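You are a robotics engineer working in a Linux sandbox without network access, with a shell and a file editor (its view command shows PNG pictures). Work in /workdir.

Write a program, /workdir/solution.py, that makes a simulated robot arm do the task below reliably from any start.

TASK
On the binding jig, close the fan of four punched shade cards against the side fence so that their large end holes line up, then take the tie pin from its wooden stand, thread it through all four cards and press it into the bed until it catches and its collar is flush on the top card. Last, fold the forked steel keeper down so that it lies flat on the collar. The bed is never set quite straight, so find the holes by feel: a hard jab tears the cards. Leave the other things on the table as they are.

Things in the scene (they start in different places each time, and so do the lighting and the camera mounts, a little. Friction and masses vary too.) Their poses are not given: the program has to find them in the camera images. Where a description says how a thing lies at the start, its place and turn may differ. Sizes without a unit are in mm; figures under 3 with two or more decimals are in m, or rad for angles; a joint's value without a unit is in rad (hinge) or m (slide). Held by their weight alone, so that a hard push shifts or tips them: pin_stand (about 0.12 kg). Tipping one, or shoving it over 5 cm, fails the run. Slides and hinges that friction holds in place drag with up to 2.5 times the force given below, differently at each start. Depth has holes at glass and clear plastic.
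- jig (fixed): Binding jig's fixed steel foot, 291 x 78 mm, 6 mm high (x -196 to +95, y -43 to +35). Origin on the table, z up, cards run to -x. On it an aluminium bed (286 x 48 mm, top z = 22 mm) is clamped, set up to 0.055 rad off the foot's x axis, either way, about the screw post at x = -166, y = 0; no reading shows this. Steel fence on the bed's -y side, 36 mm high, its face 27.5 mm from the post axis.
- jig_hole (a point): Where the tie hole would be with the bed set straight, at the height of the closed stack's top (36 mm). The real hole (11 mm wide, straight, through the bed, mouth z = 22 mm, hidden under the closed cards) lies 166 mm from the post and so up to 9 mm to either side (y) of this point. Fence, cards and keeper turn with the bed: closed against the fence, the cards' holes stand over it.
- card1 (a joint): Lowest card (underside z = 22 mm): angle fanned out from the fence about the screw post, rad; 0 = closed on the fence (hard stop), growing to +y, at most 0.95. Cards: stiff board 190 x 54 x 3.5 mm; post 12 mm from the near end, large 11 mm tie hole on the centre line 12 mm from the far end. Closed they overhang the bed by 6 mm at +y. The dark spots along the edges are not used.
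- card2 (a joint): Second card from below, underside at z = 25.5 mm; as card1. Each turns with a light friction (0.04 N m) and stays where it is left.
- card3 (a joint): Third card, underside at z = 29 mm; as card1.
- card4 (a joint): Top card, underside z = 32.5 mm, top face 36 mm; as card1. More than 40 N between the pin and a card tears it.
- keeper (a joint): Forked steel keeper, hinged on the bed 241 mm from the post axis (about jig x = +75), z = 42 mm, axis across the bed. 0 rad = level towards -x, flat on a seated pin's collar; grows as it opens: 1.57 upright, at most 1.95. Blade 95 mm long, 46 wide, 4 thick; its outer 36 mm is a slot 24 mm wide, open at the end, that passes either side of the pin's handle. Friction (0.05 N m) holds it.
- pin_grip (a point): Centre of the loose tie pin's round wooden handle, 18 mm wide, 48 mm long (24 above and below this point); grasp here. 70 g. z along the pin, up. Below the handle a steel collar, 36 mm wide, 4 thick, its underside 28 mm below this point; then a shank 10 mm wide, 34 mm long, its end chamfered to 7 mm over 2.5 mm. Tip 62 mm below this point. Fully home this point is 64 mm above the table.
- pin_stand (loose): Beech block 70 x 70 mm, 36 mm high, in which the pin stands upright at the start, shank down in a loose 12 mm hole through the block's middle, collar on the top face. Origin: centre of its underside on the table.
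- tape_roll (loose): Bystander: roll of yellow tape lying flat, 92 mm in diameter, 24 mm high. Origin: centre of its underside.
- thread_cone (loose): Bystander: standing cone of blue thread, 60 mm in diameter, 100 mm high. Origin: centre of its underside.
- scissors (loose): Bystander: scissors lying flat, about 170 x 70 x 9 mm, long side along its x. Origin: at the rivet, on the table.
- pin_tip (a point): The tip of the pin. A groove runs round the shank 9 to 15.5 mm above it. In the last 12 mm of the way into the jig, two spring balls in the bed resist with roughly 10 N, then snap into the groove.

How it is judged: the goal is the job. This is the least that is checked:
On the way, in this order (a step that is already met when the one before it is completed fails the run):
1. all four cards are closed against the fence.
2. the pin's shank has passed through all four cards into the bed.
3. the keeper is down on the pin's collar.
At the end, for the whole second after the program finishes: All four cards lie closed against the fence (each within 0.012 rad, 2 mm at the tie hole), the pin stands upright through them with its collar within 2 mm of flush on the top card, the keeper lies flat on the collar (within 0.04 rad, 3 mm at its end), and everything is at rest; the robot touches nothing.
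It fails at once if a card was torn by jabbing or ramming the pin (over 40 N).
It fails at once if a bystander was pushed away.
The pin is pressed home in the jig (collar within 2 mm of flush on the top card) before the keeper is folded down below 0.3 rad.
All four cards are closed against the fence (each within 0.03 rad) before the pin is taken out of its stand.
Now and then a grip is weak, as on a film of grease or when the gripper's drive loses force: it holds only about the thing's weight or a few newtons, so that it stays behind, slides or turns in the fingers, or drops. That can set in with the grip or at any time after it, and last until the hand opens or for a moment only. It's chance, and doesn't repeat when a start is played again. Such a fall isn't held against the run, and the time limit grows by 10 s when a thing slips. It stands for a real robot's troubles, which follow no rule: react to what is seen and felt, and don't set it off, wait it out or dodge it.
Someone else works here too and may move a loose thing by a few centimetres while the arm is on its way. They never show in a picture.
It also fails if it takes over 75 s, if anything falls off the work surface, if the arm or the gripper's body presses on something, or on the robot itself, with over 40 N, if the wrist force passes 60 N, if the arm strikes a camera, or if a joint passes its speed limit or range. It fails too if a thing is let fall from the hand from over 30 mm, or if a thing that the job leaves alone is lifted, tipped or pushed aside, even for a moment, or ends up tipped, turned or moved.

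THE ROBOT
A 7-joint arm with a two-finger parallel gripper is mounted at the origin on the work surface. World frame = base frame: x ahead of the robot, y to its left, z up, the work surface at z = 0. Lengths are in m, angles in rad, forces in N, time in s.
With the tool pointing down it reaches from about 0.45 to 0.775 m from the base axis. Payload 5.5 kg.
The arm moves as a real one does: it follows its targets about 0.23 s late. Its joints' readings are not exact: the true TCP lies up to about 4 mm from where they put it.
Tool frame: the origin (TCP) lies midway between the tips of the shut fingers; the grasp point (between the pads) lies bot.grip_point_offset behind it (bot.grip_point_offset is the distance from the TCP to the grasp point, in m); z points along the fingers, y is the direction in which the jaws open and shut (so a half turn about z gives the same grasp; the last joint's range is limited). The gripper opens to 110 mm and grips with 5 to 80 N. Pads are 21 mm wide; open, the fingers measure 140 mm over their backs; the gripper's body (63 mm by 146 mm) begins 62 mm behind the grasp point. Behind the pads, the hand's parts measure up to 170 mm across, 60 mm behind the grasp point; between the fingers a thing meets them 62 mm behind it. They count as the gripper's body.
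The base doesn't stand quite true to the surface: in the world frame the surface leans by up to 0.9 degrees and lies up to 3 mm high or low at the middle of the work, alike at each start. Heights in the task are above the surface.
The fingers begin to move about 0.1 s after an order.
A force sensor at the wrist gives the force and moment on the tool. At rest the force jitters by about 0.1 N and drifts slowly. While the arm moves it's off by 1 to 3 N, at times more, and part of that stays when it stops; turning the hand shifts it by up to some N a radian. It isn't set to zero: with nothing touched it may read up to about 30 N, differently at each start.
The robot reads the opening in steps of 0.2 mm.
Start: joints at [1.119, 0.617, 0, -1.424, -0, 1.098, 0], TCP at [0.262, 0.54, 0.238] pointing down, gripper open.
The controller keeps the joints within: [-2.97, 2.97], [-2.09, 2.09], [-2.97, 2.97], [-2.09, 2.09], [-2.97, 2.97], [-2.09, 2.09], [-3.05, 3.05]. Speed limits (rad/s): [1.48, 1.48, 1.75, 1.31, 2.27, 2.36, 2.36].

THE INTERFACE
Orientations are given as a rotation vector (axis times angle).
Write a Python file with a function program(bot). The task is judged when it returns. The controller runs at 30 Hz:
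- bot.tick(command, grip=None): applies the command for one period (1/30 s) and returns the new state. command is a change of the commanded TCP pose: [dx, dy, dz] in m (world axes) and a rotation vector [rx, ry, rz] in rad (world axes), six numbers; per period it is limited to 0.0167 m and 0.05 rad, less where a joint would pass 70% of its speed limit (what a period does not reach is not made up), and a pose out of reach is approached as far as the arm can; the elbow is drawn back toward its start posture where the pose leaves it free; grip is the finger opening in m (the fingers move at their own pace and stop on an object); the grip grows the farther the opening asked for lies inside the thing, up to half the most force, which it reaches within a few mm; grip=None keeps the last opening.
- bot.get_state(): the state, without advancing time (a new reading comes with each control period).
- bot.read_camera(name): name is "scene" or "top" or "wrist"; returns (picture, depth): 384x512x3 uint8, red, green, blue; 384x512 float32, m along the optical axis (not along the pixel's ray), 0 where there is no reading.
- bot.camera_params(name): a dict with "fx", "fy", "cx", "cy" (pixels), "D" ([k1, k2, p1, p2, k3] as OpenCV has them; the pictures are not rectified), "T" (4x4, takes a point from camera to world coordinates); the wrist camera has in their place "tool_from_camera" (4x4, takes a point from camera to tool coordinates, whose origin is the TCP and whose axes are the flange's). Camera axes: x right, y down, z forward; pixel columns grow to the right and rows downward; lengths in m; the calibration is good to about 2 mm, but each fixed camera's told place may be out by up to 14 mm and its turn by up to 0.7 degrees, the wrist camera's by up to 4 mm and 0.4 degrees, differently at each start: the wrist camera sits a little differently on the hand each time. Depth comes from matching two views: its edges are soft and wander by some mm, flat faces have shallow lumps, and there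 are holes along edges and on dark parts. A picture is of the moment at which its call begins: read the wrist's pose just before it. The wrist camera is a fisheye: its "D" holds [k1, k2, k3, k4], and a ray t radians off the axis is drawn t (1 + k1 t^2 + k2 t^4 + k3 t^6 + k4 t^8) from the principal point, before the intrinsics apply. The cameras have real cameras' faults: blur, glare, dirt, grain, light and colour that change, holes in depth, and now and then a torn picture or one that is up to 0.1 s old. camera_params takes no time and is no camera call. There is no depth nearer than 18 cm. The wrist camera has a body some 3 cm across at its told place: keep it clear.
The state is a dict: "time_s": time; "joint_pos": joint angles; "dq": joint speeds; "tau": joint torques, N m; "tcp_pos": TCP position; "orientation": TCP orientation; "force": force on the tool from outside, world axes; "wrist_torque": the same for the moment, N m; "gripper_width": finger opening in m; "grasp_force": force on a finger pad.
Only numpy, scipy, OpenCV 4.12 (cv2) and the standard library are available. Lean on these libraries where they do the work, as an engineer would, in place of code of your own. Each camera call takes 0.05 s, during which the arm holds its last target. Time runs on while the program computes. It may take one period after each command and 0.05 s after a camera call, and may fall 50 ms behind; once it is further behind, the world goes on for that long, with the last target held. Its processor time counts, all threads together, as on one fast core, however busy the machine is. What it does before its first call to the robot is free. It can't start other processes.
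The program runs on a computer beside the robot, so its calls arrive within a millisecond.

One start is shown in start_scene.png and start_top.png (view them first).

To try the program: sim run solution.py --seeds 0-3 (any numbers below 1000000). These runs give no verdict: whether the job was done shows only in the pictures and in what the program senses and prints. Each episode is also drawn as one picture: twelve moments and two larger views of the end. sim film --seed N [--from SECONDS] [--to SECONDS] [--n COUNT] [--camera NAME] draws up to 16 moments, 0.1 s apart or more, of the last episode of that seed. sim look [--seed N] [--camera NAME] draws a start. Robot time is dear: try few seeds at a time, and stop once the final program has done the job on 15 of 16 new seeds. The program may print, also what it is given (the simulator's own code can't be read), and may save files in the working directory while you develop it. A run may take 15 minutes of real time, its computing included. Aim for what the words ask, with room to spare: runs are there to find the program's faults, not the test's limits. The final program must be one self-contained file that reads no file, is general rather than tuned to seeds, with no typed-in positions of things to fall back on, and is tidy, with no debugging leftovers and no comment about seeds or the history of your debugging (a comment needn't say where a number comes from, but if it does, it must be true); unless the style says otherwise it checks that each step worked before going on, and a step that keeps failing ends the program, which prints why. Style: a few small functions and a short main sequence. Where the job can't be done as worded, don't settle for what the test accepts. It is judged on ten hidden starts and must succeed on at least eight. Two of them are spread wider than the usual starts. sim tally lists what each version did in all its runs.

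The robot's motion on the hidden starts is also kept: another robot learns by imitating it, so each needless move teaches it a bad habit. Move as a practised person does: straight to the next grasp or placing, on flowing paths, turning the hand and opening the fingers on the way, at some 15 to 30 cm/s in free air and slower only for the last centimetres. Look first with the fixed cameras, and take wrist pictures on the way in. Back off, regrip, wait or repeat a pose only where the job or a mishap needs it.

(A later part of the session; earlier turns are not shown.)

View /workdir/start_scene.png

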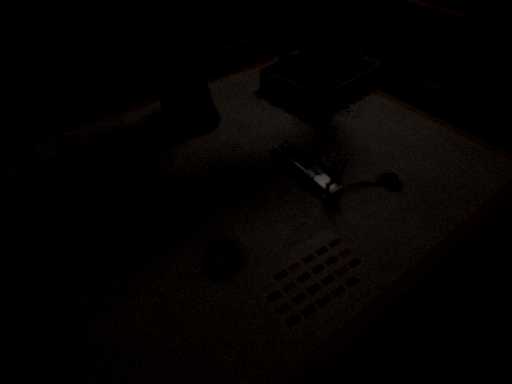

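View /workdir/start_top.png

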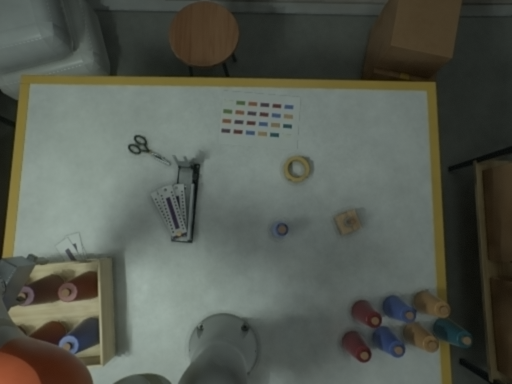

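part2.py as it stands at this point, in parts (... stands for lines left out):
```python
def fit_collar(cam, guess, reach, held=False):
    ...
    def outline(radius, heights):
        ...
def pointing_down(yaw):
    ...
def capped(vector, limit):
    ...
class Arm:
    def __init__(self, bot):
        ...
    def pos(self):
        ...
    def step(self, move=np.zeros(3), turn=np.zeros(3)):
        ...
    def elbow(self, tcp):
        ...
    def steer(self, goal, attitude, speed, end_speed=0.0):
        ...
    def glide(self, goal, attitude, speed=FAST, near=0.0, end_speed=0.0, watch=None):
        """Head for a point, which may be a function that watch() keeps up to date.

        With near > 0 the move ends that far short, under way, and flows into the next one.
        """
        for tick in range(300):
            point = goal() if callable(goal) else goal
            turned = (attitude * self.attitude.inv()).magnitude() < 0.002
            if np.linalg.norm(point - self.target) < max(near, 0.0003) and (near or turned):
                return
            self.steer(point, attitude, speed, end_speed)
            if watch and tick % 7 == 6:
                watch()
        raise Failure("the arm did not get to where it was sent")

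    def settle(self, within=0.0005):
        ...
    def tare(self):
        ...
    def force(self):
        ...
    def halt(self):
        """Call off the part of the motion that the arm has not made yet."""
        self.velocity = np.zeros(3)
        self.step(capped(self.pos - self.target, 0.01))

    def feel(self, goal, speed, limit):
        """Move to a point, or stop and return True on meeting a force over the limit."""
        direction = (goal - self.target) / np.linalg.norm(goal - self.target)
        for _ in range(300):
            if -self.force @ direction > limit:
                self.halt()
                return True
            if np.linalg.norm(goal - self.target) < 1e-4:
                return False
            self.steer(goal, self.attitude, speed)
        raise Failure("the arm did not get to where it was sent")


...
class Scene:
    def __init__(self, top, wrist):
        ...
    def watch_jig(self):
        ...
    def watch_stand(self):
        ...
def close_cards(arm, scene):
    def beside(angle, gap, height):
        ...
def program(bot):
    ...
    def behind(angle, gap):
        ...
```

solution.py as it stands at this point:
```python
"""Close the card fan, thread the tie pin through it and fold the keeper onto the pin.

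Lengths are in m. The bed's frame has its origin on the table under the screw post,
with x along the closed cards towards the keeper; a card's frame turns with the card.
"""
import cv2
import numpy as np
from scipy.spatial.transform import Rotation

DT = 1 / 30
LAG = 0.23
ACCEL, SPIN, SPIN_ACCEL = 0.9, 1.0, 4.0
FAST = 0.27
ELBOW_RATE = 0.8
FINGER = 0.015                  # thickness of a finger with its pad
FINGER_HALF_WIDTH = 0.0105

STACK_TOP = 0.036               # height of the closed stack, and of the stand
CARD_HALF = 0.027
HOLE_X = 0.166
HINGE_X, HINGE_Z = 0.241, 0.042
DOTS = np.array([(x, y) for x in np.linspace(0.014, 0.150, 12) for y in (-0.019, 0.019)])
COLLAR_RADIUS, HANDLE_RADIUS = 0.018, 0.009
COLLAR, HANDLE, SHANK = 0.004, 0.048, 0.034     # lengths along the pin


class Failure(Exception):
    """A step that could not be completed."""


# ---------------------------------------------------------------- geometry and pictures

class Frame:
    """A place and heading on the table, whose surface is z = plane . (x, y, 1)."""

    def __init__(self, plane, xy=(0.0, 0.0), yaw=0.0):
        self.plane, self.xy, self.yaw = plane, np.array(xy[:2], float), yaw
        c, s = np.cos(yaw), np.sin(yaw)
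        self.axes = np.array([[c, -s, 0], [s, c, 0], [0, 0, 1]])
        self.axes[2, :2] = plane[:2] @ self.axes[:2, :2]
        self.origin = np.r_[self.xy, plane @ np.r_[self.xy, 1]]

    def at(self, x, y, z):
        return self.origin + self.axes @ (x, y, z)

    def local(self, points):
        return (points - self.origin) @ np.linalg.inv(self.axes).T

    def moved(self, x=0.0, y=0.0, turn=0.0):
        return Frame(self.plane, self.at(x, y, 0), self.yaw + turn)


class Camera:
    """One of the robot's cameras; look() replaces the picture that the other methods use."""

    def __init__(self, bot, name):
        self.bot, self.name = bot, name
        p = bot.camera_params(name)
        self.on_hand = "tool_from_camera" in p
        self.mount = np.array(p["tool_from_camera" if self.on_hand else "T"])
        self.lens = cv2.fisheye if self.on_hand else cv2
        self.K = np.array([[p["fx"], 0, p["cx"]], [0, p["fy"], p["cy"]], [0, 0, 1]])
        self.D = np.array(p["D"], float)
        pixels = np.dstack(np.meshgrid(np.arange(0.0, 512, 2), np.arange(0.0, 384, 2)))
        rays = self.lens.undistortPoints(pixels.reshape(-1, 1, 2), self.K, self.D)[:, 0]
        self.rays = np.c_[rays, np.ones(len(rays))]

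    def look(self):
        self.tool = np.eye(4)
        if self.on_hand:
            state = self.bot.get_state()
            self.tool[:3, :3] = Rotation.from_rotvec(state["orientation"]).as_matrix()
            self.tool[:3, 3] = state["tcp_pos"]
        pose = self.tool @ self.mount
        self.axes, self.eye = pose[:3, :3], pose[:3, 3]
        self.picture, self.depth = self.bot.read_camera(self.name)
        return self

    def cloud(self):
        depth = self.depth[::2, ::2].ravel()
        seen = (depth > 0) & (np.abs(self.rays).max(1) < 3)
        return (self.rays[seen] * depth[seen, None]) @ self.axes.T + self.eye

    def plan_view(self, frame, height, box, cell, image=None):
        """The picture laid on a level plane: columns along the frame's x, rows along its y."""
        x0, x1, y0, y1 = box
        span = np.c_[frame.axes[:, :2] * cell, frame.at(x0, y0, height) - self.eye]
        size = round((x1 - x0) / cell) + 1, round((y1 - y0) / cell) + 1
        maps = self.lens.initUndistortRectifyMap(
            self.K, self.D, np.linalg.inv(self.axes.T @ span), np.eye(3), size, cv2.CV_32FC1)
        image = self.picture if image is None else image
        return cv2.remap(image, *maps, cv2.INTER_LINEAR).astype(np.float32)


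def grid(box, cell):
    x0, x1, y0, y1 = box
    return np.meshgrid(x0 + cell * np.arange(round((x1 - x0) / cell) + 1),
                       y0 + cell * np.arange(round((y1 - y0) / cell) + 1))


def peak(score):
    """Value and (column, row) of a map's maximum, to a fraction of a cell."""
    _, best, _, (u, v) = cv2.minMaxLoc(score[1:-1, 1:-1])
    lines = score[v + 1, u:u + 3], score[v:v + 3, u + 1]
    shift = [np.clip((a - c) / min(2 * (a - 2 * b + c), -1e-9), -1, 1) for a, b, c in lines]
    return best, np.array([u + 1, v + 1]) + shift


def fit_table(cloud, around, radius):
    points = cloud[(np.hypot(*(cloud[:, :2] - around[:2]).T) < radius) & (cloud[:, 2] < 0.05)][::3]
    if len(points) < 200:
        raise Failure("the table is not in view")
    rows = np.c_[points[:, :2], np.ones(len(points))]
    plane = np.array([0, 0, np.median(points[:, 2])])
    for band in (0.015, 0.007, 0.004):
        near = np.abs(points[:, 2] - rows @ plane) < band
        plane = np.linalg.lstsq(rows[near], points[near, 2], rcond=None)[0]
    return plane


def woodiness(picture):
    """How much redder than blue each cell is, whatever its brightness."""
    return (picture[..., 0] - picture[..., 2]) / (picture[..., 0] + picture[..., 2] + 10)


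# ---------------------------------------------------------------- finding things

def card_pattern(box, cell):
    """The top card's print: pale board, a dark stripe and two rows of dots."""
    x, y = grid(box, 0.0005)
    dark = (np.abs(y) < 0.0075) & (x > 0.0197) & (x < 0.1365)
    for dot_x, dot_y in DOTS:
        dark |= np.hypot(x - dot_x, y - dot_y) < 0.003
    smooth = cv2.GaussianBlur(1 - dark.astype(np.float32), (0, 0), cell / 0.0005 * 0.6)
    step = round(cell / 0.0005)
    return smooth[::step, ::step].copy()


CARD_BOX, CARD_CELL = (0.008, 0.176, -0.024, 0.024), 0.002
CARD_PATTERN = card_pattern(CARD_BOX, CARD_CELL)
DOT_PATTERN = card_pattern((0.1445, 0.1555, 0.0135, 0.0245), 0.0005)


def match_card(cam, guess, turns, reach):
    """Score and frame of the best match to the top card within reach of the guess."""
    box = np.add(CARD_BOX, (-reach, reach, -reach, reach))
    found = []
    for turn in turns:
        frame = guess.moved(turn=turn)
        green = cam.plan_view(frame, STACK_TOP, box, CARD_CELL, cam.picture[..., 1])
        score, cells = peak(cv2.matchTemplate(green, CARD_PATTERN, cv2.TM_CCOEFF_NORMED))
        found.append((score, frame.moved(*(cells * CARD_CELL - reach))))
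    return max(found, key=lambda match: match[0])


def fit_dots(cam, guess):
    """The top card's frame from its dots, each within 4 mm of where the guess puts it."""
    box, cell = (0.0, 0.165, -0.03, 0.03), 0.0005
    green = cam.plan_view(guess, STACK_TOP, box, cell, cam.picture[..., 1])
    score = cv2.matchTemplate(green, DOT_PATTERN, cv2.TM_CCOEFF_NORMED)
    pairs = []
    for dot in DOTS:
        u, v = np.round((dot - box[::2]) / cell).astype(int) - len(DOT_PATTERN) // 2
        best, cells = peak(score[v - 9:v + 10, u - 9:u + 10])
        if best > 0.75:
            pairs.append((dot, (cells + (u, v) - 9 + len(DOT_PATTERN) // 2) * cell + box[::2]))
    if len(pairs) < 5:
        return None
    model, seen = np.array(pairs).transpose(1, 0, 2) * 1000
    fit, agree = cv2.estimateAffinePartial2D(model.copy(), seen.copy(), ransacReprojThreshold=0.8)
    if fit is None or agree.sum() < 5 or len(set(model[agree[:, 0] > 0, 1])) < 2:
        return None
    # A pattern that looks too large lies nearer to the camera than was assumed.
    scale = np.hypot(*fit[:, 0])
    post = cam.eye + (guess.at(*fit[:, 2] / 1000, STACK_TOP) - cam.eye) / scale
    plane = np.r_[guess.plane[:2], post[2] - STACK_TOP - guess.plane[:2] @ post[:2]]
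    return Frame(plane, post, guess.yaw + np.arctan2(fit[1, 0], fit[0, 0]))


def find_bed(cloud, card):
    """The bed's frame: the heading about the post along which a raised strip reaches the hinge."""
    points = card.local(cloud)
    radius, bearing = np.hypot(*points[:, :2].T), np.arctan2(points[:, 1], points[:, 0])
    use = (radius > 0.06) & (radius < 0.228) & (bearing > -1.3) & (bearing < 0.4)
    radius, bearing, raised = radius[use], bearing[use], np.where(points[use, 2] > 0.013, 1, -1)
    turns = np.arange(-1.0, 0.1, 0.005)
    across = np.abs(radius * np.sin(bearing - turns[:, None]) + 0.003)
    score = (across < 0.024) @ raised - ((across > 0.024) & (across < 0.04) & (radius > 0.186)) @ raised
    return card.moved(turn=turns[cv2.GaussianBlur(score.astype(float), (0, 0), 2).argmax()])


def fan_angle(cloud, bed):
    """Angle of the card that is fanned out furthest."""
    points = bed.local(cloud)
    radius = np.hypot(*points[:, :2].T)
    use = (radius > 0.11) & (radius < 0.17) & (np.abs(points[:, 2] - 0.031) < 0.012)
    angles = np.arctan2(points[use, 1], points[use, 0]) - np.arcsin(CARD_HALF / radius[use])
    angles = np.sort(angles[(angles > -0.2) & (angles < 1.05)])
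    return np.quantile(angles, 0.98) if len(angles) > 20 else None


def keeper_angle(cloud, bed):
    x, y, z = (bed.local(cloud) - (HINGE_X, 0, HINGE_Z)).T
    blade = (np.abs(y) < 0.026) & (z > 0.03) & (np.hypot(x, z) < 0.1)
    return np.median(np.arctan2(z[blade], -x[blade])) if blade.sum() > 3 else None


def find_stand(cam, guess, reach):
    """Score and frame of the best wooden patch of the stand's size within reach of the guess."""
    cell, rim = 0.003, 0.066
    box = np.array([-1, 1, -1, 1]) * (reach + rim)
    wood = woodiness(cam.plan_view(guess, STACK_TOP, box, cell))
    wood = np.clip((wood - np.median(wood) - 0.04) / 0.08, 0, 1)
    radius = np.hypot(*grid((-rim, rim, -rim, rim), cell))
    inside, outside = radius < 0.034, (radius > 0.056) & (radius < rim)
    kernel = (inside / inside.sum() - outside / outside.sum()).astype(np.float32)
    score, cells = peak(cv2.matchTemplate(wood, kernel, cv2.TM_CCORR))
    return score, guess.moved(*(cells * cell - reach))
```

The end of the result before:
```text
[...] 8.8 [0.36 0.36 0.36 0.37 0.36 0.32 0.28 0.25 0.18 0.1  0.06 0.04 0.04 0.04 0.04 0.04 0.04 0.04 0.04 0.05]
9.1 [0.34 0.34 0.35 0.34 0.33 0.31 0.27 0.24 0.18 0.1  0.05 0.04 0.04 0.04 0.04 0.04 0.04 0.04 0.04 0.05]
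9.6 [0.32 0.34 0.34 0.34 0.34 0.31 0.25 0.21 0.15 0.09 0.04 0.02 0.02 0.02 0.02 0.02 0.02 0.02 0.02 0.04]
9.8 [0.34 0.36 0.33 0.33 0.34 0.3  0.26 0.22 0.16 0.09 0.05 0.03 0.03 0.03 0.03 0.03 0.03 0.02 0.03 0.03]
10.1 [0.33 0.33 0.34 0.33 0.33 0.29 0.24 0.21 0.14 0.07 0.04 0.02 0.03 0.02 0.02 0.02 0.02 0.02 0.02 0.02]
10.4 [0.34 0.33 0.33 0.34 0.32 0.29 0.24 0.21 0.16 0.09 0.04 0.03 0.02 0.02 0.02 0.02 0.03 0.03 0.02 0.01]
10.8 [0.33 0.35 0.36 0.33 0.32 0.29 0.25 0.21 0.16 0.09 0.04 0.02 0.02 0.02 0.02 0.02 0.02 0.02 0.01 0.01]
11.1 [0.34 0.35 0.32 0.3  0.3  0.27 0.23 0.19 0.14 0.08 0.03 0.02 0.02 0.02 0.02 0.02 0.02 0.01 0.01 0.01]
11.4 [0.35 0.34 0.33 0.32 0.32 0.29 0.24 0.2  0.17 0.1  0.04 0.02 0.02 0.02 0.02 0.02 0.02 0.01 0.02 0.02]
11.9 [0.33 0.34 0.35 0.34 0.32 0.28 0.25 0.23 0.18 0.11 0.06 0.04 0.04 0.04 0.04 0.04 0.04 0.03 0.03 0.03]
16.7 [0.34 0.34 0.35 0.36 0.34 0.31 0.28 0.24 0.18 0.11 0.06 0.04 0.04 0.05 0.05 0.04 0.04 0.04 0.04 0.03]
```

```bash
cd /workdir; cat > solution.py <<'E'
"""Close the card fan, thread the tie pin through it and fold the keeper onto the pin.

Lengths are in m. The bed's frame has its origin on the table under the screw post,
with x along the closed cards towards the keeper; a card's frame turns with the card.
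"""
import cv2
import numpy as np
from scipy.spatial.transform import Rotation

DT, LAG = 1 / 30, 0.23
FAST, ACCEL = 0.28, 0.9
SPIN, SPIN_ACCEL = 1.0, 4.0
ELBOW_RATE = 0.8                # rad/s, under the rate at which the controller cuts commands
CLEAR = 0.15                    # height at which the fingertips pass over everything
FINGER, FINGER_HALF_WIDTH = 0.015, 0.0105

STACK_TOP = 0.036               # height of the closed stack, and of the stand
CARD_HALF, HOLE_X = 0.027, 0.166
DOTS = np.array([(x, y) for x in np.linspace(0.014, 0.150, 12) for y in (-0.019, 0.019)])
HINGE_X, HINGE_Z, BLADE = 0.241, 0.042, 0.095
COLLAR_RADIUS, HANDLE_RADIUS = 0.018, 0.009
SHANK, COLLAR, HANDLE = 0.034, 0.004, 0.048     # lengths along the pin
HOME = STACK_TOP - SHANK        # height of the seated pin's tip
UP = np.array([0.0, 0.0, 1.0])


class Failure(Exception):
    """A step did not work."""


def require(condition, reason):
    if not condition:
        raise Failure(reason)


# ---------------------------------------------------------------- geometry and pictures

class Frame:
    """A place and heading on the table, whose surface is z = plane . (x, y, 1)."""

    def __init__(self, plane, xy, yaw=0.0):
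        self.plane, self.xy, self.yaw = plane, np.array(xy[:2], float), yaw
        self.axes = Rotation.from_euler("z", yaw).as_matrix()
        self.axes[2, :2] = plane[:2] @ self.axes[:2, :2]
        self.origin = np.r_[self.xy, plane @ np.r_[self.xy, 1]]

    def at(self, x, y, z):
        return self.origin + self.axes @ (x, y, z)

    def local(self, points):
        return (points - self.origin) @ np.linalg.inv(self.axes).T

    def moved(self, x=0.0, y=0.0, turn=0.0):
        return Frame(self.plane, self.at(x, y, 0), self.yaw + turn)


class Camera:
    """One of the robot's cameras; look() takes the picture that the other methods use."""

    def __init__(self, bot, name):
        self.bot, self.name = bot, name
        p = bot.camera_params(name)
        self.on_hand = "tool_from_camera" in p
        self.mount = np.array(p["tool_from_camera" if self.on_hand else "T"])
        self.lens = cv2.fisheye if self.on_hand else cv2
        self.K = np.array([[p["fx"], 0, p["cx"]], [0, p["fy"], p["cy"]], [0, 0, 1]])
        self.D = np.array(p["D"], float)
        pixels = np.dstack(np.meshgrid(np.arange(0.0, 512, 2), np.arange(0.0, 384, 2)))
        rays = self.lens.undistortPoints(pixels.reshape(-1, 1, 2), self.K, self.D)[:, 0]
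        self.rays = np.c_[rays, np.ones(len(rays))]
        self.usable = np.abs(rays).max(1) < 3

    def look(self):
        self.tool = np.eye(4)
        if self.on_hand:
            state = self.bot.get_state()
            self.tool[:3, :3] = Rotation.from_rotvec(state["orientation"]).as_matrix()
            self.tool[:3, 3] = state["tcp_pos"]
        pose = self.tool @ self.mount
        self.axes, self.eye = pose[:3, :3], pose[:3, 3]
        self.picture, self.depth = self.bot.read_camera(self.name)
        return self

    def cloud(self):
        depth = self.depth[::2, ::2].ravel()
        seen = (depth > 0) & self.usable
        return (self.rays[seen] * depth[seen, None]) @ self.axes.T + self.eye

    def sample(self, corner, across, down, size):
        """The picture's colours at the world points corner + column * across + row * down."""
        span = self.axes.T @ np.c_[across, down, corner - self.eye]
        maps = self.lens.initUndistortRectifyMap(
            self.K, self.D, np.linalg.inv(span), np.eye(3), size, cv2.CV_32FC1)
        return cv2.remap(self.picture, *maps, cv2.INTER_LINEAR).astype(np.float32)

    def plan_view(self, frame, height, box, cell):
        """The picture laid on a level plane: columns along the frame's x, rows along its y."""
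        x0, x1, y0, y1 = box
        size = round((x1 - x0) / cell) + 1, round((y1 - y0) / cell) + 1
        return self.sample(frame.at(x0, y0, height), *(frame.axes.T[:2] * cell), size)


def grid(box, cell):
    x0, x1, y0, y1 = box
    return np.meshgrid(x0 + cell * np.arange(round((x1 - x0) / cell) + 1),
                       y0 + cell * np.arange(round((y1 - y0) / cell) + 1))


def widened(box, reach):
    return box + np.repeat(np.broadcast_to(reach, 2), 2) * (-1, 1, -1, 1)


def peak(score):
    """Value and (column, row) of a map's maximum, to a fraction of a cell."""
    _, best, _, (u, v) = cv2.minMaxLoc(score[1:-1, 1:-1])
    lines = score[v + 1, u:u + 3], score[v:v + 3, u + 1]
    shift = [np.clip((a - c) / min(2 * (a - 2 * b + c), -1e-9), -1, 1) for a, b, c in lines]
    return best, np.array([u + 1, v + 1]) + shift


def woodiness(colours):
    """How much redder than blue each cell is, whatever its brightness."""
    return (colours[..., 0] - colours[..., 2]) / (colours[..., 0] + colours[..., 2] + 10)


# ---------------------------------------------------------------- finding things

def fit_table(cloud, around, radius):
    """The table's plane about a place, or None if too little of it shows."""
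    points = cloud[(np.hypot(*(cloud[:, :2] - around[:2]).T) < radius) & (cloud[:, 2] < 0.05)][::3]
    if len(points) < 200:
        return None
    rows = np.c_[points[:, :2], np.ones(len(points))]
    plane = np.array([0, 0, np.median(points[:, 2])])
    for band in (0.015, 0.007, 0.004):
        near = np.abs(points[:, 2] - rows @ plane) < band
        plane = np.linalg.lstsq(rows[near], points[near, 2], rcond=None)[0]
    return plane


def card_print(box, cell):
    """The top card's print: pale board, a dark stripe and two rows of dots."""
    x, y = grid(box, 0.0005)
    dark = (np.abs(y) < 0.0075) & (x > 0.0197) & (x < 0.1365)
    for dot_x, dot_y in DOTS:
        dark |= np.hypot(x - dot_x, y - dot_y) < 0.003
    step = round(cell / 0.0005)
    return cv2.GaussianBlur(1 - dark.astype(np.float32), (0, 0), 0.6 * step)[::step, ::step].copy()


CARD_BOX, CARD_CELL = (0.008, 0.176, -0.024, 0.024), 0.002
CARD_PRINT = card_print(CARD_BOX, CARD_CELL)
DOT_PRINT = card_print((0.1445, 0.1555, 0.0135, 0.0245), 0.0005)


def match_card(cam, guess, turns, reach):
    """Frame of the top card within reach of the guess, or None."""
    found = []
    for turn in turns:
        frame = guess.moved(turn=turn)
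        green = cam.plan_view(frame, STACK_TOP, widened(CARD_BOX, reach), CARD_CELL)[..., 1]
        score, cells = peak(cv2.matchTemplate(green, CARD_PRINT, cv2.TM_CCOEFF_NORMED))
        found.append((score, frame.moved(*(cells * CARD_CELL - reach))))
    score, card = max(found, key=lambda match: match[0])
    return card if score > 0.68 else None


def fit_dots(cam, guess):
    """Exact frame of the top card from its dots, each within 5 mm of the guess, or None."""
    box, cell, half = (0.0, 0.165, -0.032, 0.032), 0.0005, len(DOT_PRINT) // 2
    green = cam.plan_view(guess, STACK_TOP, box, cell)[..., 1]
    score = cv2.matchTemplate(green, DOT_PRINT, cv2.TM_CCOEFF_NORMED)
    pairs = []
    for dot in DOTS:
        u, v = np.round((dot - box[::2]) / cell).astype(int) - half - 11
        best, cells = peak(score[v:v + 23, u:u + 23])
        if best > 0.75:
            pairs.append((dot, (cells + (u, v) + half) * cell + box[::2]))
    if len(pairs) < 6:
        return None
    model, seen = np.array(pairs).transpose(1, 0, 2).copy() * 1000
    fit, agree = cv2.estimateAffinePartial2D(model, seen, ransacReprojThreshold=0.7)
    if fit is None or agree.sum() < 6 or np.ptp(model[agree[:, 0] > 0, 1]) == 0:
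        return None
    # A print that looks too large lies nearer to the camera than was assumed.
    post = cam.eye + (guess.at(*fit[:, 2] / 1000, STACK_TOP) - cam.eye) / np.hypot(*fit[:, 0])
    plane = np.r_[guess.plane[:2], post[2] - STACK_TOP - guess.plane[:2] @ post[:2]]
    return Frame(plane, post, guess.yaw + np.arctan2(fit[1, 0], fit[0, 0]))


def find_bed(cloud, card):
    """The bed's frame: the heading about the post along which a raised strip reaches the hinge."""
    x, y, z = card.local(cloud).T
    radius, bearing = np.hypot(x, y), np.arctan2(y, x)
    use = (radius > 0.06) & (radius < 0.228) & (bearing > -1.3) & (bearing < 0.4)
    radius, bearing, raised = radius[use], bearing[use], np.where(z[use] > 0.016, 1.0, -1.0)
    turns = np.arange(-1.0, 0.1, 0.005)
    across = np.abs(radius * np.sin(bearing - turns[:, None]) + 0.003)
    strip, flanks = across < 0.024, (across > 0.024) & (across < 0.04) & (radius > 0.186)
    score = cv2.GaussianBlur(strip @ raised - flanks @ raised, (0, 0), 2)
    return card.moved(turn=turns[score.argmax()])


def fan_angle(cloud, bed):
    """Angle of the card that is fanned out furthest."""
    x, y, z = bed.local(cloud).T
    radius = np.hypot(x, y)
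    use = (radius > 0.11) & (radius < 0.17) & (np.abs(z - 0.031) < 0.012)
    angles = np.arctan2(y[use], x[use]) - np.arcsin(CARD_HALF / radius[use])
    angles = angles[(angles > -0.2) & (angles < 1.05)]
    return np.quantile(angles, 0.98) if len(angles) > 20 else 0.0


def keeper_angle(cloud, bed):
    """Angle of the open keeper; its widest opening if the blade does not show."""
    x, y, z = (bed.local(cloud) - (HINGE_X, 0, HINGE_Z)).T
    blade = (np.abs(y) < 0.026) & (z > 0.03) & (np.hypot(x, z) < BLADE + 0.005)
    return np.median(np.arctan2(z[blade], -x[blade])) if blade.sum() > 3 else 1.95


def find_stand(cam, guess, reach):
    """Frame of a wooden patch of the stand's size within reach of the guess, or None."""
    cell, box = 0.003, (-0.066, 0.066, -0.066, 0.066)
    wood = woodiness(cam.plan_view(guess, STACK_TOP, widened(box, reach), cell))
    wood = np.clip((wood - np.median(wood) - 0.04) / 0.08, 0, 1)
    radius = np.hypot(*grid(box, cell))
    inside, outside = radius < 0.034, (radius > 0.056) & (radius < 0.066)
    kernel = (inside / inside.sum() - outside / outside.sum()).astype(np.float32)
    score, cells = peak(cv2.matchTemplate(wood, kernel, cv2.TM_CCORR))
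    return guess.moved(*(cells * cell - reach)) if score > 0.66 else None


def fit_collar(cam, guess, reach, held=False):
    """Frame of the pin in its stand, from the grey collar between wood and wood, or None."""
    cell, top = 0.0005, STACK_TOP + COLLAR
    box = (0.004 if held else -0.010, 0.026, -0.024, 0.024)
    x, y = grid(box, cell)
    eye = guess.local(cam.eye) - top * UP

    def outline(radius, heights):
        return np.any([np.hypot(x - eye[0] * (1 - zoom), y - eye[1] * (1 - zoom)) < radius * zoom
                       for zoom in eye[2] / (eye[2] - heights)], axis=0)

    wood = ~outline(COLLAR_RADIUS, np.linspace(-COLLAR, 0, 3))
    wood |= outline(HANDLE_RADIUS, np.linspace(0, HANDLE, 12))
    pattern = cv2.GaussianBlur(wood.astype(np.float32), (0, 0), 2)
    seen = woodiness(cam.plan_view(guess, top, widened(box, reach), cell))
    score, cells = peak(cv2.matchTemplate(seen, pattern, cv2.TM_CCOEFF_NORMED))
    print("  collar %.2f" % score, end="")  # DEV
    return guess.moved(*(cells * cell - reach)) if score > 0.7 else None


def handle_end(cam, tip):
    """How far past the fingertips the held handle meets its collar; tip is in tool axes."""
    x_axis, y_axis, z_axis, tcp = cam.tool[:3].T
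    start, cell = -0.012, 0.0005
    corner = tcp + x_axis * (tip[0] - HANDLE_RADIUS) + y_axis * (tip[1] - 0.003) + z_axis * start
    wood = woodiness(cam.sample(corner, z_axis * cell, y_axis * 0.001, (130, 7))).mean(0)
    ends = np.flatnonzero((wood[:-1] > 0.17) & (wood[1:] <= 0.17))
    return start + cell * ends[0] if len(ends) else None


class Scene:
    """Where things are: roughly from the top camera, then exactly from the wrist camera."""

    def __init__(self, bot):
        self.top, self.wrist = Camera(bot, "top"), Camera(bot, "wrist")
        self.sightings = []

    def survey(self):
        cloud, middle = self.top.look().cloud(), np.array([0.6, 0.0])
        plane = fit_table(cloud, middle, 0.3)
        require(plane is not None, "the top camera gives no depth of the table")
        table = Frame(plane, middle)
        self.card = match_card(self.top, table.moved(-0.12), np.arange(-0.6, 1.5, 0.05), 0.3)
        require(self.card, "the cards are not to be seen")
        self.bed = find_bed(cloud, self.card)
        self.fan = self.card.yaw - self.bed.yaw
        self.stand = find_stand(self.top, table, (0.27, 0.54))
        require(self.stand, "the pin's stand is not to be seen")

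    def watch_jig(self):
        """Keep the middle one of the last three sightings, since a picture may be stale."""
        cloud = self.wrist.look().cloud()
        plane = fit_table(cloud, self.card.at(0.12, 0, 0), 0.25)
        if plane is None:
            return
        card = match_card(self.wrist, Frame(plane, self.card.xy, self.card.yaw), (-0.025, 0, 0.025), 0.044)
        card = card and fit_dots(self.wrist, card)
        if card:
            bed = find_bed(cloud, card)
            fan = max(fan_angle(cloud, bed), card.yaw - bed.yaw)
            self.sightings = [(card, bed, fan, keeper_angle(cloud, bed))] + self.sightings[:2]
            posts = np.array([sighting[0].origin for sighting in self.sightings])
            middle = np.linalg.norm(posts - posts[:, None], axis=2).sum(1).argmin()
            self.card, self.bed, self.fan, self.keeper = self.sightings[middle]
            print("  jig", card.origin, np.array([bed.yaw, fan, self.sightings[0][3]]))  # DEV

    def watch_pin(self):
        """Follow the pin in its stand, which someone may shift; True if it was seen."""
        cam = self.wrist.look()
        plane = fit_table(cam.cloud(), self.stand.xy, 0.15) if cam.tool[2, 3] > 0.11 else None
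        guess = Frame(self.stand.plane if plane is None else plane, self.stand.xy, self.bed.yaw)
        block = find_stand(cam, guess, 0.075)
        pin = fit_collar(cam, block or guess, 0.016)
        self.stand = pin or block or self.stand
        print("  pin", cam.tool[:3, 3], bool(block), pin and pin.origin)  # DEV
        return pin is not None


# ---------------------------------------------------------------- moving

def pointing_down(yaw, lean=0.0):
    """The hand with its camera towards the heading, the fingers leaning that way too."""
    return Rotation.from_euler("ZY", (yaw, np.pi - lean))


def capped(vector, limit):
    return vector * min(1.0, limit / (np.linalg.norm(vector) + 1e-12))


class Arm:
    """Smooth and force-guarded moves; target and attitude are the commanded pose."""

    def __init__(self, bot):
        self.bot, self.state = bot, bot.get_state()
        self.target, self.attitude = self.pos, Rotation.from_rotvec(self.state["orientation"])
        self.velocity, self.spin = np.zeros(3), np.zeros(3)
        self.grip = None
        self.forces = [self.state["force"]]
        self.tare()

    @property
    def pos(self):
        return np.array(self.state["tcp_pos"])

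    @property
    def force(self):
        return self.state["force"] - self.zero

    def tare(self):
        self.zero = np.mean(self.forces, axis=0)

    def step(self, move=(0, 0, 0), turn=(0, 0, 0)):
        self.state = self.bot.tick(np.r_[move, turn], self.grip)
        self.target = self.target + move
        self.attitude = Rotation.from_rotvec(turn) * self.attitude
        self.forces = self.forces[-3:] + [self.state["force"]]

    def elbow(self, tcp):
        shoulder_to_wrist = tcp - self.attitude.apply(0.284 * UP) - 0.36 * UP
        return 2 * np.arccos(min(np.linalg.norm(shoulder_to_wrist) / 0.82, 1.0))

    def steer(self, way, turn, speed, end_speed):
        """One period along the way and the turn that are left, with limited acceleration."""
        wish = capped(way / DT, min(speed, np.sqrt(end_speed ** 2 + 1.4 * ACCEL * np.linalg.norm(way))))
        bend = abs(self.elbow(self.target + wish * DT) - self.elbow(self.target)) / DT
        wish *= min(1.0, ELBOW_RATE / (bend + 1e-9))
        self.velocity = self.velocity + capped(wish - self.velocity, ACCEL * DT)
        wish = capped(turn / DT, min(SPIN, np.sqrt(SPIN_ACCEL * np.linalg.norm(turn))))
        self.spin = self.spin + capped(wish - self.spin, SPIN_ACCEL * DT)
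        self.step(self.velocity * DT, self.spin * DT)

    def glide(self, goal, attitude=None, speed=FAST, near=0.0, watch=None):
        """Head for a point, which may be a function of what watch() sees along the way.

        With near > 0 the move ends that far short, under way, and flows into the next one.
        """
        attitude = self.attitude if attitude is None else attitude
        for tick in range(300):
            way = (goal() if callable(goal) else goal) - self.target
            turn = (attitude * self.attitude.inv()).as_rotvec()
            if np.linalg.norm(way) < max(near, 0.0002) and (near or np.linalg.norm(turn) < 0.001):
                return
            self.steer(way, turn, speed, speed / 2 if near else 0.0)
            if self.force @ capped(self.velocity * 50, 1.0) < -20:
                self.halt()
                raise Failure("the hand ran into something")
            if watch and tick % 7 == 6:
                watch()
        raise Failure("the arm did not get to where it was sent")

    def swoop(self, goal, attitude, cruise, speed=FAST, watch=None):
        """Fly at the cruising height and come down steeply on goal()."""
        def aim():
            point = goal()
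            off = np.linalg.norm((point - self.target)[:2])
            return np.r_[point[:2], min(cruise, point[2] + 3 * max(0.0, off - 0.012))]

        self.glide(aim, attitude, speed, watch=watch)

    def settle(self, within):
        self.velocity, self.spin = np.zeros(3), np.zeros(3)
        for _ in range(20):
            if np.linalg.norm(self.target - self.pos) < within:
                return
            self.step()

    def halt(self):
        """Call off the part of the motion that the arm has not made yet."""
        self.velocity, self.spin = np.zeros(3), np.zeros(3)
        for _ in range(10):
            lead = self.target - self.pos
            self.step(capped(-lead, 0.008))
            if np.linalg.norm(lead) < 0.008:
                return

    def feel(self, direction, distance, speed, limit, give=0.0):
        """Advance, slower as it resists, giving way sideways; True if stopped by the limit force."""
        start = self.pos
        for _ in range(450):
            resistance = -self.force @ direction
            if resistance > limit:
                self.step((self.pos - self.target) @ direction * direction - 0.0003 * direction)
                return True
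            if (self.pos - start) @ direction > distance:
                return False
            lead = LAG * speed * np.clip(1 - resistance / limit, 0.3, 1)
            side = self.force + resistance * direction
            side -= capped(side, 1.2)
            self.step(((self.pos - self.target) @ direction + lead) * direction + capped(give * side, 0.005) * DT)
        raise Failure("the hand is stuck")

    def set_fingers(self, opening):
        """Open or close the fingers and wait until they have stopped."""
        self.grip = opening
        for tick in range(25):
            before = self.state["gripper_width"]
            self.step()
            if tick > 4 and abs(self.state["gripper_width"] - before) < 0.001:
                return


# ---------------------------------------------------------------- the job

def close_cards(arm, scene):
    """Sweep the fan shut with the back of a finger, which spans all four cards."""
    def beside(angle, gap, height=0.017):
        return scene.bed.moved(turn=angle).at(0.125, CARD_HALF + FINGER + gap, height)

    def watch():
        if np.linalg.norm(arm.pos[:2] - scene.card.xy) < 0.4 and arm.pos[2] > 0.11:
            scene.watch_jig()

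    arm.grip = 0.0
    hand = pointing_down(scene.bed.yaw + scene.fan)
    arm.glide(lambda: beside(scene.fan, 0.02, 0.125), hand, near=0.035, watch=watch)
    require(scene.sightings, "the wrist camera does not see the cards")
    arm.glide(beside(scene.fan, 0.016), hand, 0.2, near=0.003)
    arm.settle(0.015)
    for angle in np.arange(scene.fan, 0.1, -0.05):
        arm.glide(beside(angle, 0), pointing_down(scene.bed.yaw + angle - 0.1), 0.12, near=0.01)
    arm.glide(beside(0, 0.009), pointing_down(scene.bed.yaw), 0.12)
    arm.settle(0.005)
    arm.tare()
    stopped = arm.feel(-scene.bed.axes[:, 1], 0.026, 0.015, 7)
    print("fence", stopped, scene.bed.local(arm.pos))  # DEV
    looks = (fit_dots(scene.wrist.look(), scene.bed.moved(turn=turn)) for turn in (0, 0.04, -0.04, 0))
    card = next(filter(None, looks), None)
    arm.glide(arm.target + scene.bed.axes @ (0, 0.003, 0), speed=0.06, near=0.001)
    arm.glide(arm.target + scene.bed.axes @ (0, 0.004, 0.08), near=0.04)
    arm.glide(scene.bed.at(0.125, 0, CLEAR) + capped(scene.stand.origin - scene.bed.origin, 0.04), near=0.03)
    require(stopped and card, "the cards did not come up against the fence")
    print("closed", card.origin, card.yaw - scene.bed.yaw)  # DEV
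    scene.bed = card
    card = fit_dots(scene.wrist.look(), card)
    print("left", card and fan_angle(scene.wrist.cloud(), card), arm.pos)  # DEV
    require(not card or fan_angle(scene.wrist.cloud(), card) < 0.03, "a card still sticks out")


class Hold:
    """The pin in the hand: where its tip is, also after it has slid between the pads."""

    def __init__(self, arm, cam, tip):
        self.arm, self.cam = arm, cam
        self.tip = arm.attitude.inv().apply(tip - cam.tool[:3, 3])
        self.mark, self.slide = handle_end(cam, self.tip), 0.0

    def check(self):
        require(self.arm.state["gripper_width"] > 0.013, "the pin slipped out of the hand")
        mark = handle_end(self.cam.look(), self.tip)
        if mark is not None and self.mark is not None:
            self.slide = mark - self.mark if abs(mark - self.mark) > 0.002 else 0.0
        print("  hold %.2f" % self.arm.state["time_s"], mark, self.slide, self.arm.state["grasp_force"])  # DEV

    @property
    def offset(self):
        """From the TCP to the tip, in world axes."""
        return self.arm.attitude.apply(self.tip + self.slide * UP)


def take_pin(arm, scene):
    """Grasp the handle and draw the pin out of its stand."""
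    def watch():
        if np.linalg.norm(arm.pos[:2] - scene.stand.xy) < 0.17:
            scene.watch_pin()

    def handle():
        return scene.stand.at(0, 0, STACK_TOP + COLLAR + HANDLE / 2 - arm.bot.grip_point_offset)

    arm.grip = 0.06
    for _ in range(3):
        arm.swoop(handle, pointing_down(scene.bed.yaw), CLEAR, watch=watch)
        arm.settle(0.008)
        in_place = scene.watch_pin() and np.linalg.norm(handle() - arm.target) < 0.003
        if in_place:
            break
    require(in_place, "the pin is not in its stand")
    arm.set_fingers(0.008)
    pin = fit_collar(scene.wrist.look(), scene.stand, 0.007, held=True) or scene.stand
    hold, grasp = Hold(arm, scene.wrist, pin.at(0, 0, HOME)), arm.target
    print("held", hold.tip, hold.mark, arm.state["gripper_width"], arm.state["grasp_force"])  # DEV
    arm.glide(grasp + 0.13 * UP, near=0.06)
    hold.check()
    return hold


def thread_pin(arm, scene, hold):
    """Lower the pin lightly until its tip is in the bed; if it lands on a card, try beside."""
    def over_hole(shift, height):
        return scene.bed.at(HOLE_X + shift[0], shift[1], height) - hold.offset

    def tip_height():
        return scene.bed.local(arm.pos + hold.offset)[2]

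    shifts = sorted((0.003 * np.array([i + j / 2, j * 0.866]) for i in range(-2, 3) for j in range(-2, 3)),
                    key=lambda shift: (round(np.hypot(*shift), 4), np.arctan2(*shift)))[:19]
    arm.glide(lambda: over_hole((-0.005, -0.03), 0.125), near=0.04, watch=hold.check)
    arm.glide(lambda: over_hole(shifts[0], STACK_TOP + 0.035), speed=0.2, near=0.015, watch=hold.check)
    hold.check()
    for shift in shifts:
        arm.glide(over_hole(shift, STACK_TOP + 0.003 + abs(hold.slide) / 2), speed=0.1)
        arm.settle(0.003)
        arm.tare()
        blocked = arm.feel(-UP, tip_height() - 0.016, 0.013, 10, give=0.0005)
        hold.check()
        print("thread", shift, blocked, scene.bed.local(arm.pos + hold.offset), arm.force)  # DEV
        if not blocked or tip_height() < 0.02:
            return
        arm.glide(np.r_[arm.target[:2], over_hole(shift, STACK_TOP + 0.003)[2]], speed=0.06)
    raise Failure("the pin does not find the holes")


def press_home(arm, scene, hold):
    """Push the pin past the spring balls until its collar bears on the top card."""
    height = scene.bed.local(arm.pos + hold.offset)[2]
    stopped = arm.feel(-UP, height - HOME - 0.004, 0.013, 18, give=0.0005)
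    stopped = stopped or arm.feel(-UP, 0.025, 0.006, 18, give=0.0005)
    hold.check()
    height = scene.bed.local(arm.pos + hold.offset)[2]
    print("home", stopped, height)  # DEV
    require(stopped and height < HOME + 0.004, "the pin does not go home")


def set_pin(arm, scene):
    hold = take_pin(arm, scene)
    thread_pin(arm, scene, hold)
    press_home(arm, scene, hold)
    arm.set_fingers(0.034)


def fold_keeper(arm, scene):
    """Reach over the keeper and draw it down with the shut fingertips, short of the slot."""
    def on_blade(angle, gap):
        c, s = np.cos(angle), np.sin(angle)
        return scene.bed.at(HINGE_X - 0.05 * c + gap * s + FINGER_HALF_WIDTH, 0, HINGE_Z + 0.05 * s + gap * c)

    behind = HINGE_X + max(0.0, -BLADE * np.cos(scene.keeper)) + 0.025
    lean = np.clip((np.hypot(*scene.bed.at(behind, 0, 0)[:2]) - 0.75) / 0.23, 0, 0.35)
    behind += 0.04 * lean
    hand, upright = pointing_down(scene.bed.yaw, lean), pointing_down(scene.bed.yaw)
    arm.glide(np.r_[arm.target[:2], CLEAR], near=0.035)
    arm.glide(scene.bed.at(HINGE_X - 0.03, 0, CLEAR + 0.005), hand, near=0.03)
    arm.grip = 0.0
    arm.glide(scene.bed.at(behind, 0, CLEAR + 0.005), hand, near=0.012)
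    arm.glide(scene.bed.at(behind, 0, 0.095), hand, 0.16, near=0.015)
    for angle in np.arange(np.pi / 2, 0.25, -0.1):
        arm.glide(on_blade(angle, 0.002), upright if angle < 1.3 else hand, 0.12, near=0.008)
    arm.glide(on_blade(0, 0.009), upright, 0.1)
    arm.settle(0.003)
    arm.tare()
    stopped = arm.feel(-UP, 0.02, 0.008, 6)
    height = scene.bed.local(arm.pos)[2]
    print("keeper", stopped, height, lean)  # DEV
    arm.glide(arm.target + 0.06 * UP)
    arm.settle(0.002)
    require(stopped and height < HINGE_Z + 0.008, "the keeper did not come down on the collar")


def attempt(step, *args):
    """Run a step, up to three times."""
    for tries_left in (2, 1, 0):
        try:
            return step(*args)
        except Failure as failure:
            if not tries_left:
                raise
            print(f"{step.__name__}: {failure}; trying again")


def program(bot):
    np.set_printoptions(precision=4, suppress=True)  # DEV
    arm, scene = Arm(bot), Scene(bot)
    try:
        attempt(scene.survey)
        attempt(close_cards, arm, scene)
        set_pin(arm, scene)
        attempt(fold_keeper, arm, scene)
    except Failure as failure:
        print(f"Stopped: {failure}")
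E
mv solution.py work.py; cat work.py rec.py > dev.py; sim run dev.py --seeds 1-4
```

```text
seed 1: ran (32.05 s, 0.1 s of it while the program computed)
  peaks (forces smoothed over 0.04 s; joint_speed as a share of its limit): {'wrist_N': 14.62, 'joint_speed': 0.33}
  printed:
      jig [ 0.4533  0.0909 -0.0042] [0.1614 0.505  1.3908]
      jig [ 0.4524  0.0925 -0.0021] [0.1333 0.53   1.407 ]
      jig [ 0.4525  0.0919 -0.0017] [0.1483 0.515  1.3946]
      jig [ 0.4525  0.0917 -0.001 ] [0.1537 0.51   1.3747]
    fence True [0.1253 0.0407 0.0171]
    closed [ 0.4534  0.09   -0.0006] 0.030115871134641176
    left 0.00958208341818453 [0.5745 0.1368 0.0982]
      collar 0.91  pin [ 0.5688 -0.1642  0.1482] True [ 0.5713 -0.297   0.0037]
      collar 0.95  pin [ 0.5662 -0.2325  0.1491] True [ 0.5706 -0.2969  0.0039]
      collar 0.97  pin [ 0.5706 -0.284   0.1375] True [ 0.5701 -0.2967  0.004 ]
      collar 0.96  pin [ 0.5724 -0.3047  0.0985] True [ 0.5697 -0.2967  0.0039]
      collar 0.95  pin [ 0.5703 -0.2988  0.0626] True [ 0.5694 -0.2968  0.0039]
      collar 0.97held [0.0004 0.0036 0.0501] 0.011 0.017263999999999998 39.94951674394542
      hold 9.18 0.010499999999999999 0.0 39.93971394491382
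      hold 9.47 0.0115 0.0 39.9399128749792
      hold 9.75 0.0115 0.0 39.93996067889384
      hold 10.03 0.0115 0.0 39.939631502566044
      hold 10.32 0.0115 0.0 39.93984400694899
      hold 10.60 0.012 0.0 39.93970419680409
      hold 10.88 0.0115 0.0 39.93964254288585
      hold 11.23 0.011 0.0 39.93991490693588
      hold 11.42 0.010499999999999999 0.0 39.93970503062883
      hold 14.63 0.011 0.0 39.940177900061826
    thread [0. 0.] False [0.1651 0.0003 0.0159] [-1.0972 -0.0025  0.9033]
    Stopped: the hand is stuck
    log 5825 t=30.8
seed 2: ran (30.66 s, 0.11 s of it while the program computed)
  peaks (forces smoothed over 0.04 s; joint_speed as a share of its limit): {'wrist_N': 20.54, 'joint_speed': 0.34}
  printed:
      jig [ 0.4396  0.0671 -0.0027] [-0.1665  0.3662  1.556 ]
      jig [ 0.4398  0.0681 -0.0012] [-0.1754  0.37    1.553 ]
      jig [ 0.4398  0.0686 -0.0002] [-0.1811  0.375   1.5332]
    fence True [0.1253 0.0415 0.0171]
    closed [ 0.4391  0.067  -0.0022] 0.00503343237178272
    left 0.004482201445562276 [0.5707 0.0727 0.0998]
      collar 0.92  pin [ 0.5126 -0.0858  0.1495] True [ 0.4409 -0.1992  0.0028]
      collar 0.93  pin [ 0.478  -0.1449  0.1497] True [ 0.4407 -0.2     0.0029]
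      collar 0.95  pin [ 0.4493 -0.1883  0.1373] True [ 0.4403 -0.2004  0.0028]
      collar 0.95  pin [ 0.4374 -0.2058  0.0977] True [ 0.44   -0.2004  0.0028]
      collar 0.94  pin [ 0.4392 -0.2019  0.0616] True [ 0.4398 -0.2005  0.0028]
      collar 0.96held [ 0.0004 -0.0002  0.05  ] 0.012 0.017263999999999998 40.01324447409161
      hold 8.62 0.0115 0.0 39.99944298528135
      hold 8.91 0.012 0.0 39.99955488368869
      hold 9.19 0.012 0.0 39.99936564825475
      hold 9.47 0.012 0.0 39.99939347617328
      hold 9.76 0.0115 0.0 39.99953077174723
      hold 10.11 0.0115 0.0 39.99938836321235
      hold 10.29 0.011 0.0 39.999384647235274
      hold 13.28 0.0125 0.0 39.99923067167401
    thread [0. 0.] False [0.1661 0.     0.016 ] [0.0976 0.4909 4.9965]
    Stopped: the hand is stuck
    log 4118 t=29.4
seed 3: ran (16.27 s, 0.17 s of it while the program computed)
  peaks (forces smoothed over 0.04 s; joint_speed as a share of its limit): {'wrist_N': 18.48, 'joint_speed': 0.39}
  printed:
      jig [ 0.3954 -0.0218 -0.0015] [-0.0497  0.605   1.4965]
      jig [ 0.3955 -0.0224 -0.0008] [-0.0445  0.6     1.4467]
      jig [ 0.3955 -0.0228 -0.0001] [-0.0404  0.595   1.428 ]
    fence True [0.1253 0.0425 0.0171]
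    closed [ 0.3954 -0.0269  0.0001] 0.04030643732422931
    left 0.018044913182019284 [0.527  0.0005 0.0994]
      collar 0.93  pin [ 0.5228 -0.1051  0.1473] True [ 0.4893 -0.2378  0.0024]
      collar 0.95  pin [ 0.5069 -0.1706  0.1494] True [ 0.4892 -0.2377  0.0027]
      collar 0.95  pin [ 0.494  -0.2224  0.1375] True [ 0.4886 -0.2375  0.0029]
      collar 0.96  pin [ 0.4881 -0.2445  0.0981] True [ 0.4884 -0.2374  0.0029]
      collar 0.95  pin [ 0.4882 -0.2395  0.0617] True [ 0.4882 -0.2375  0.0029]
      collar 0.96held [0.0003 0.001  0.05  ] 0.009999999999999998 0.017263999999999998 39.96477814260288
      hold 8.68 0.009000000000000001 0.0 39.95348533051583
      hold 8.96 0.008 0.0 39.95352759669913
      hold 9.24 0.009999999999999998 0.0 39.953310312012036
      hold 9.53 0.006499999999999999 -0.0034999999999999996 39.953432774673274
      hold 9.88 0.009999999999999998 0.0 39.95343190865242
      hold 10.06 0.009999999999999998 0.0 39.953358934690186
      hold 13.28 0.0005000000000000004 -0.009499999999999998 39.95590220012673
    thread [0. 0.] False [0.1651 0.0005 0.0254] [-1.334  -0.2805  1.2587]
      hold 14.86 0.002 -0.007999999999999998 39.95534150286403
    home True 0.008608877664144811
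    Stopped: the pin does not go home
    log 6224 t=14.9
seed 4: ran (31.48 s, 0.12 s of it while the program computed)
  peaks (forces smoothed over 0.04 s; joint_speed as a share of its limit): {'wrist_N': 12.34, 'joint_speed': 0.47}
  printed:
      jig [ 0.4631  0.027  -0.0051] [-0.1994  0.655   1.5756]
      jig [ 0.4629  0.0268 -0.0044] [-0.186  0.64   1.542]
      jig [ 0.4628  0.0264 -0.0037] [-0.1958  0.65    1.5894]
    fence True [0.1253 0.039  0.0171]
    closed [ 0.4618  0.0218 -0.0037] 0.02026185226284119
    left 0.007993058446946035 [0.5985 0.0278 0.0965]
      collar 0.91  pin [ 0.6203 -0.1403  0.146 ] True [ 0.6582 -0.2933  0.0022]
      collar 0.94  pin [ 0.6318 -0.2085  0.148 ] True [ 0.6573 -0.2935  0.0023]
      collar 0.96  pin [ 0.6494 -0.2649  0.1437] True [ 0.6566 -0.2932  0.0024]
      collar 0.96  pin [ 0.6595 -0.297   0.1119] True [ 0.6563 -0.2931  0.0025]
      collar 0.94  pin [ 0.6572 -0.2949  0.0606] True [ 0.6557 -0.293   0.0024]
      collar 0.88held [0.0004 0.0011 0.05  ] 0.010499999999999999 0.017263999999999998 39.98885001987219
      hold 9.55 0.010499999999999999 0.0 39.98328007757664
      hold 9.83 0.009999999999999998 0.0 39.98328421264887
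      hold 10.12 0.0085 0.0 39.983363561332226
      hold 10.40 0.009999999999999998 0.0 39.98331796377897
      hold 10.68 0.009000000000000001 0.0 39.983149878680706
      hold 11.03 0.0014999999999999996 -0.009 39.983218386769295
      hold 11.28 0.0115 0.0 39.98352751135826
      hold 14.17 0.010499999999999999 0.0 39.982812255620956
    thread [0. 0.] False [0.1655 0.0003 0.0158] [-0.0325  0.9307  0.6868]
    Stopped: the hand is stuck
    log 8522 t=30.2
seed 1 drawn, picture: /workdir/pics/film_14_1.png
seed 2 drawn, picture: /workdir/pics/film_14_2.png
seed 3 drawn, picture: /workdir/pics/film_14_3.png
seed 4 drawn, picture: /workdir/pics/film_14_4.png
4 run
```

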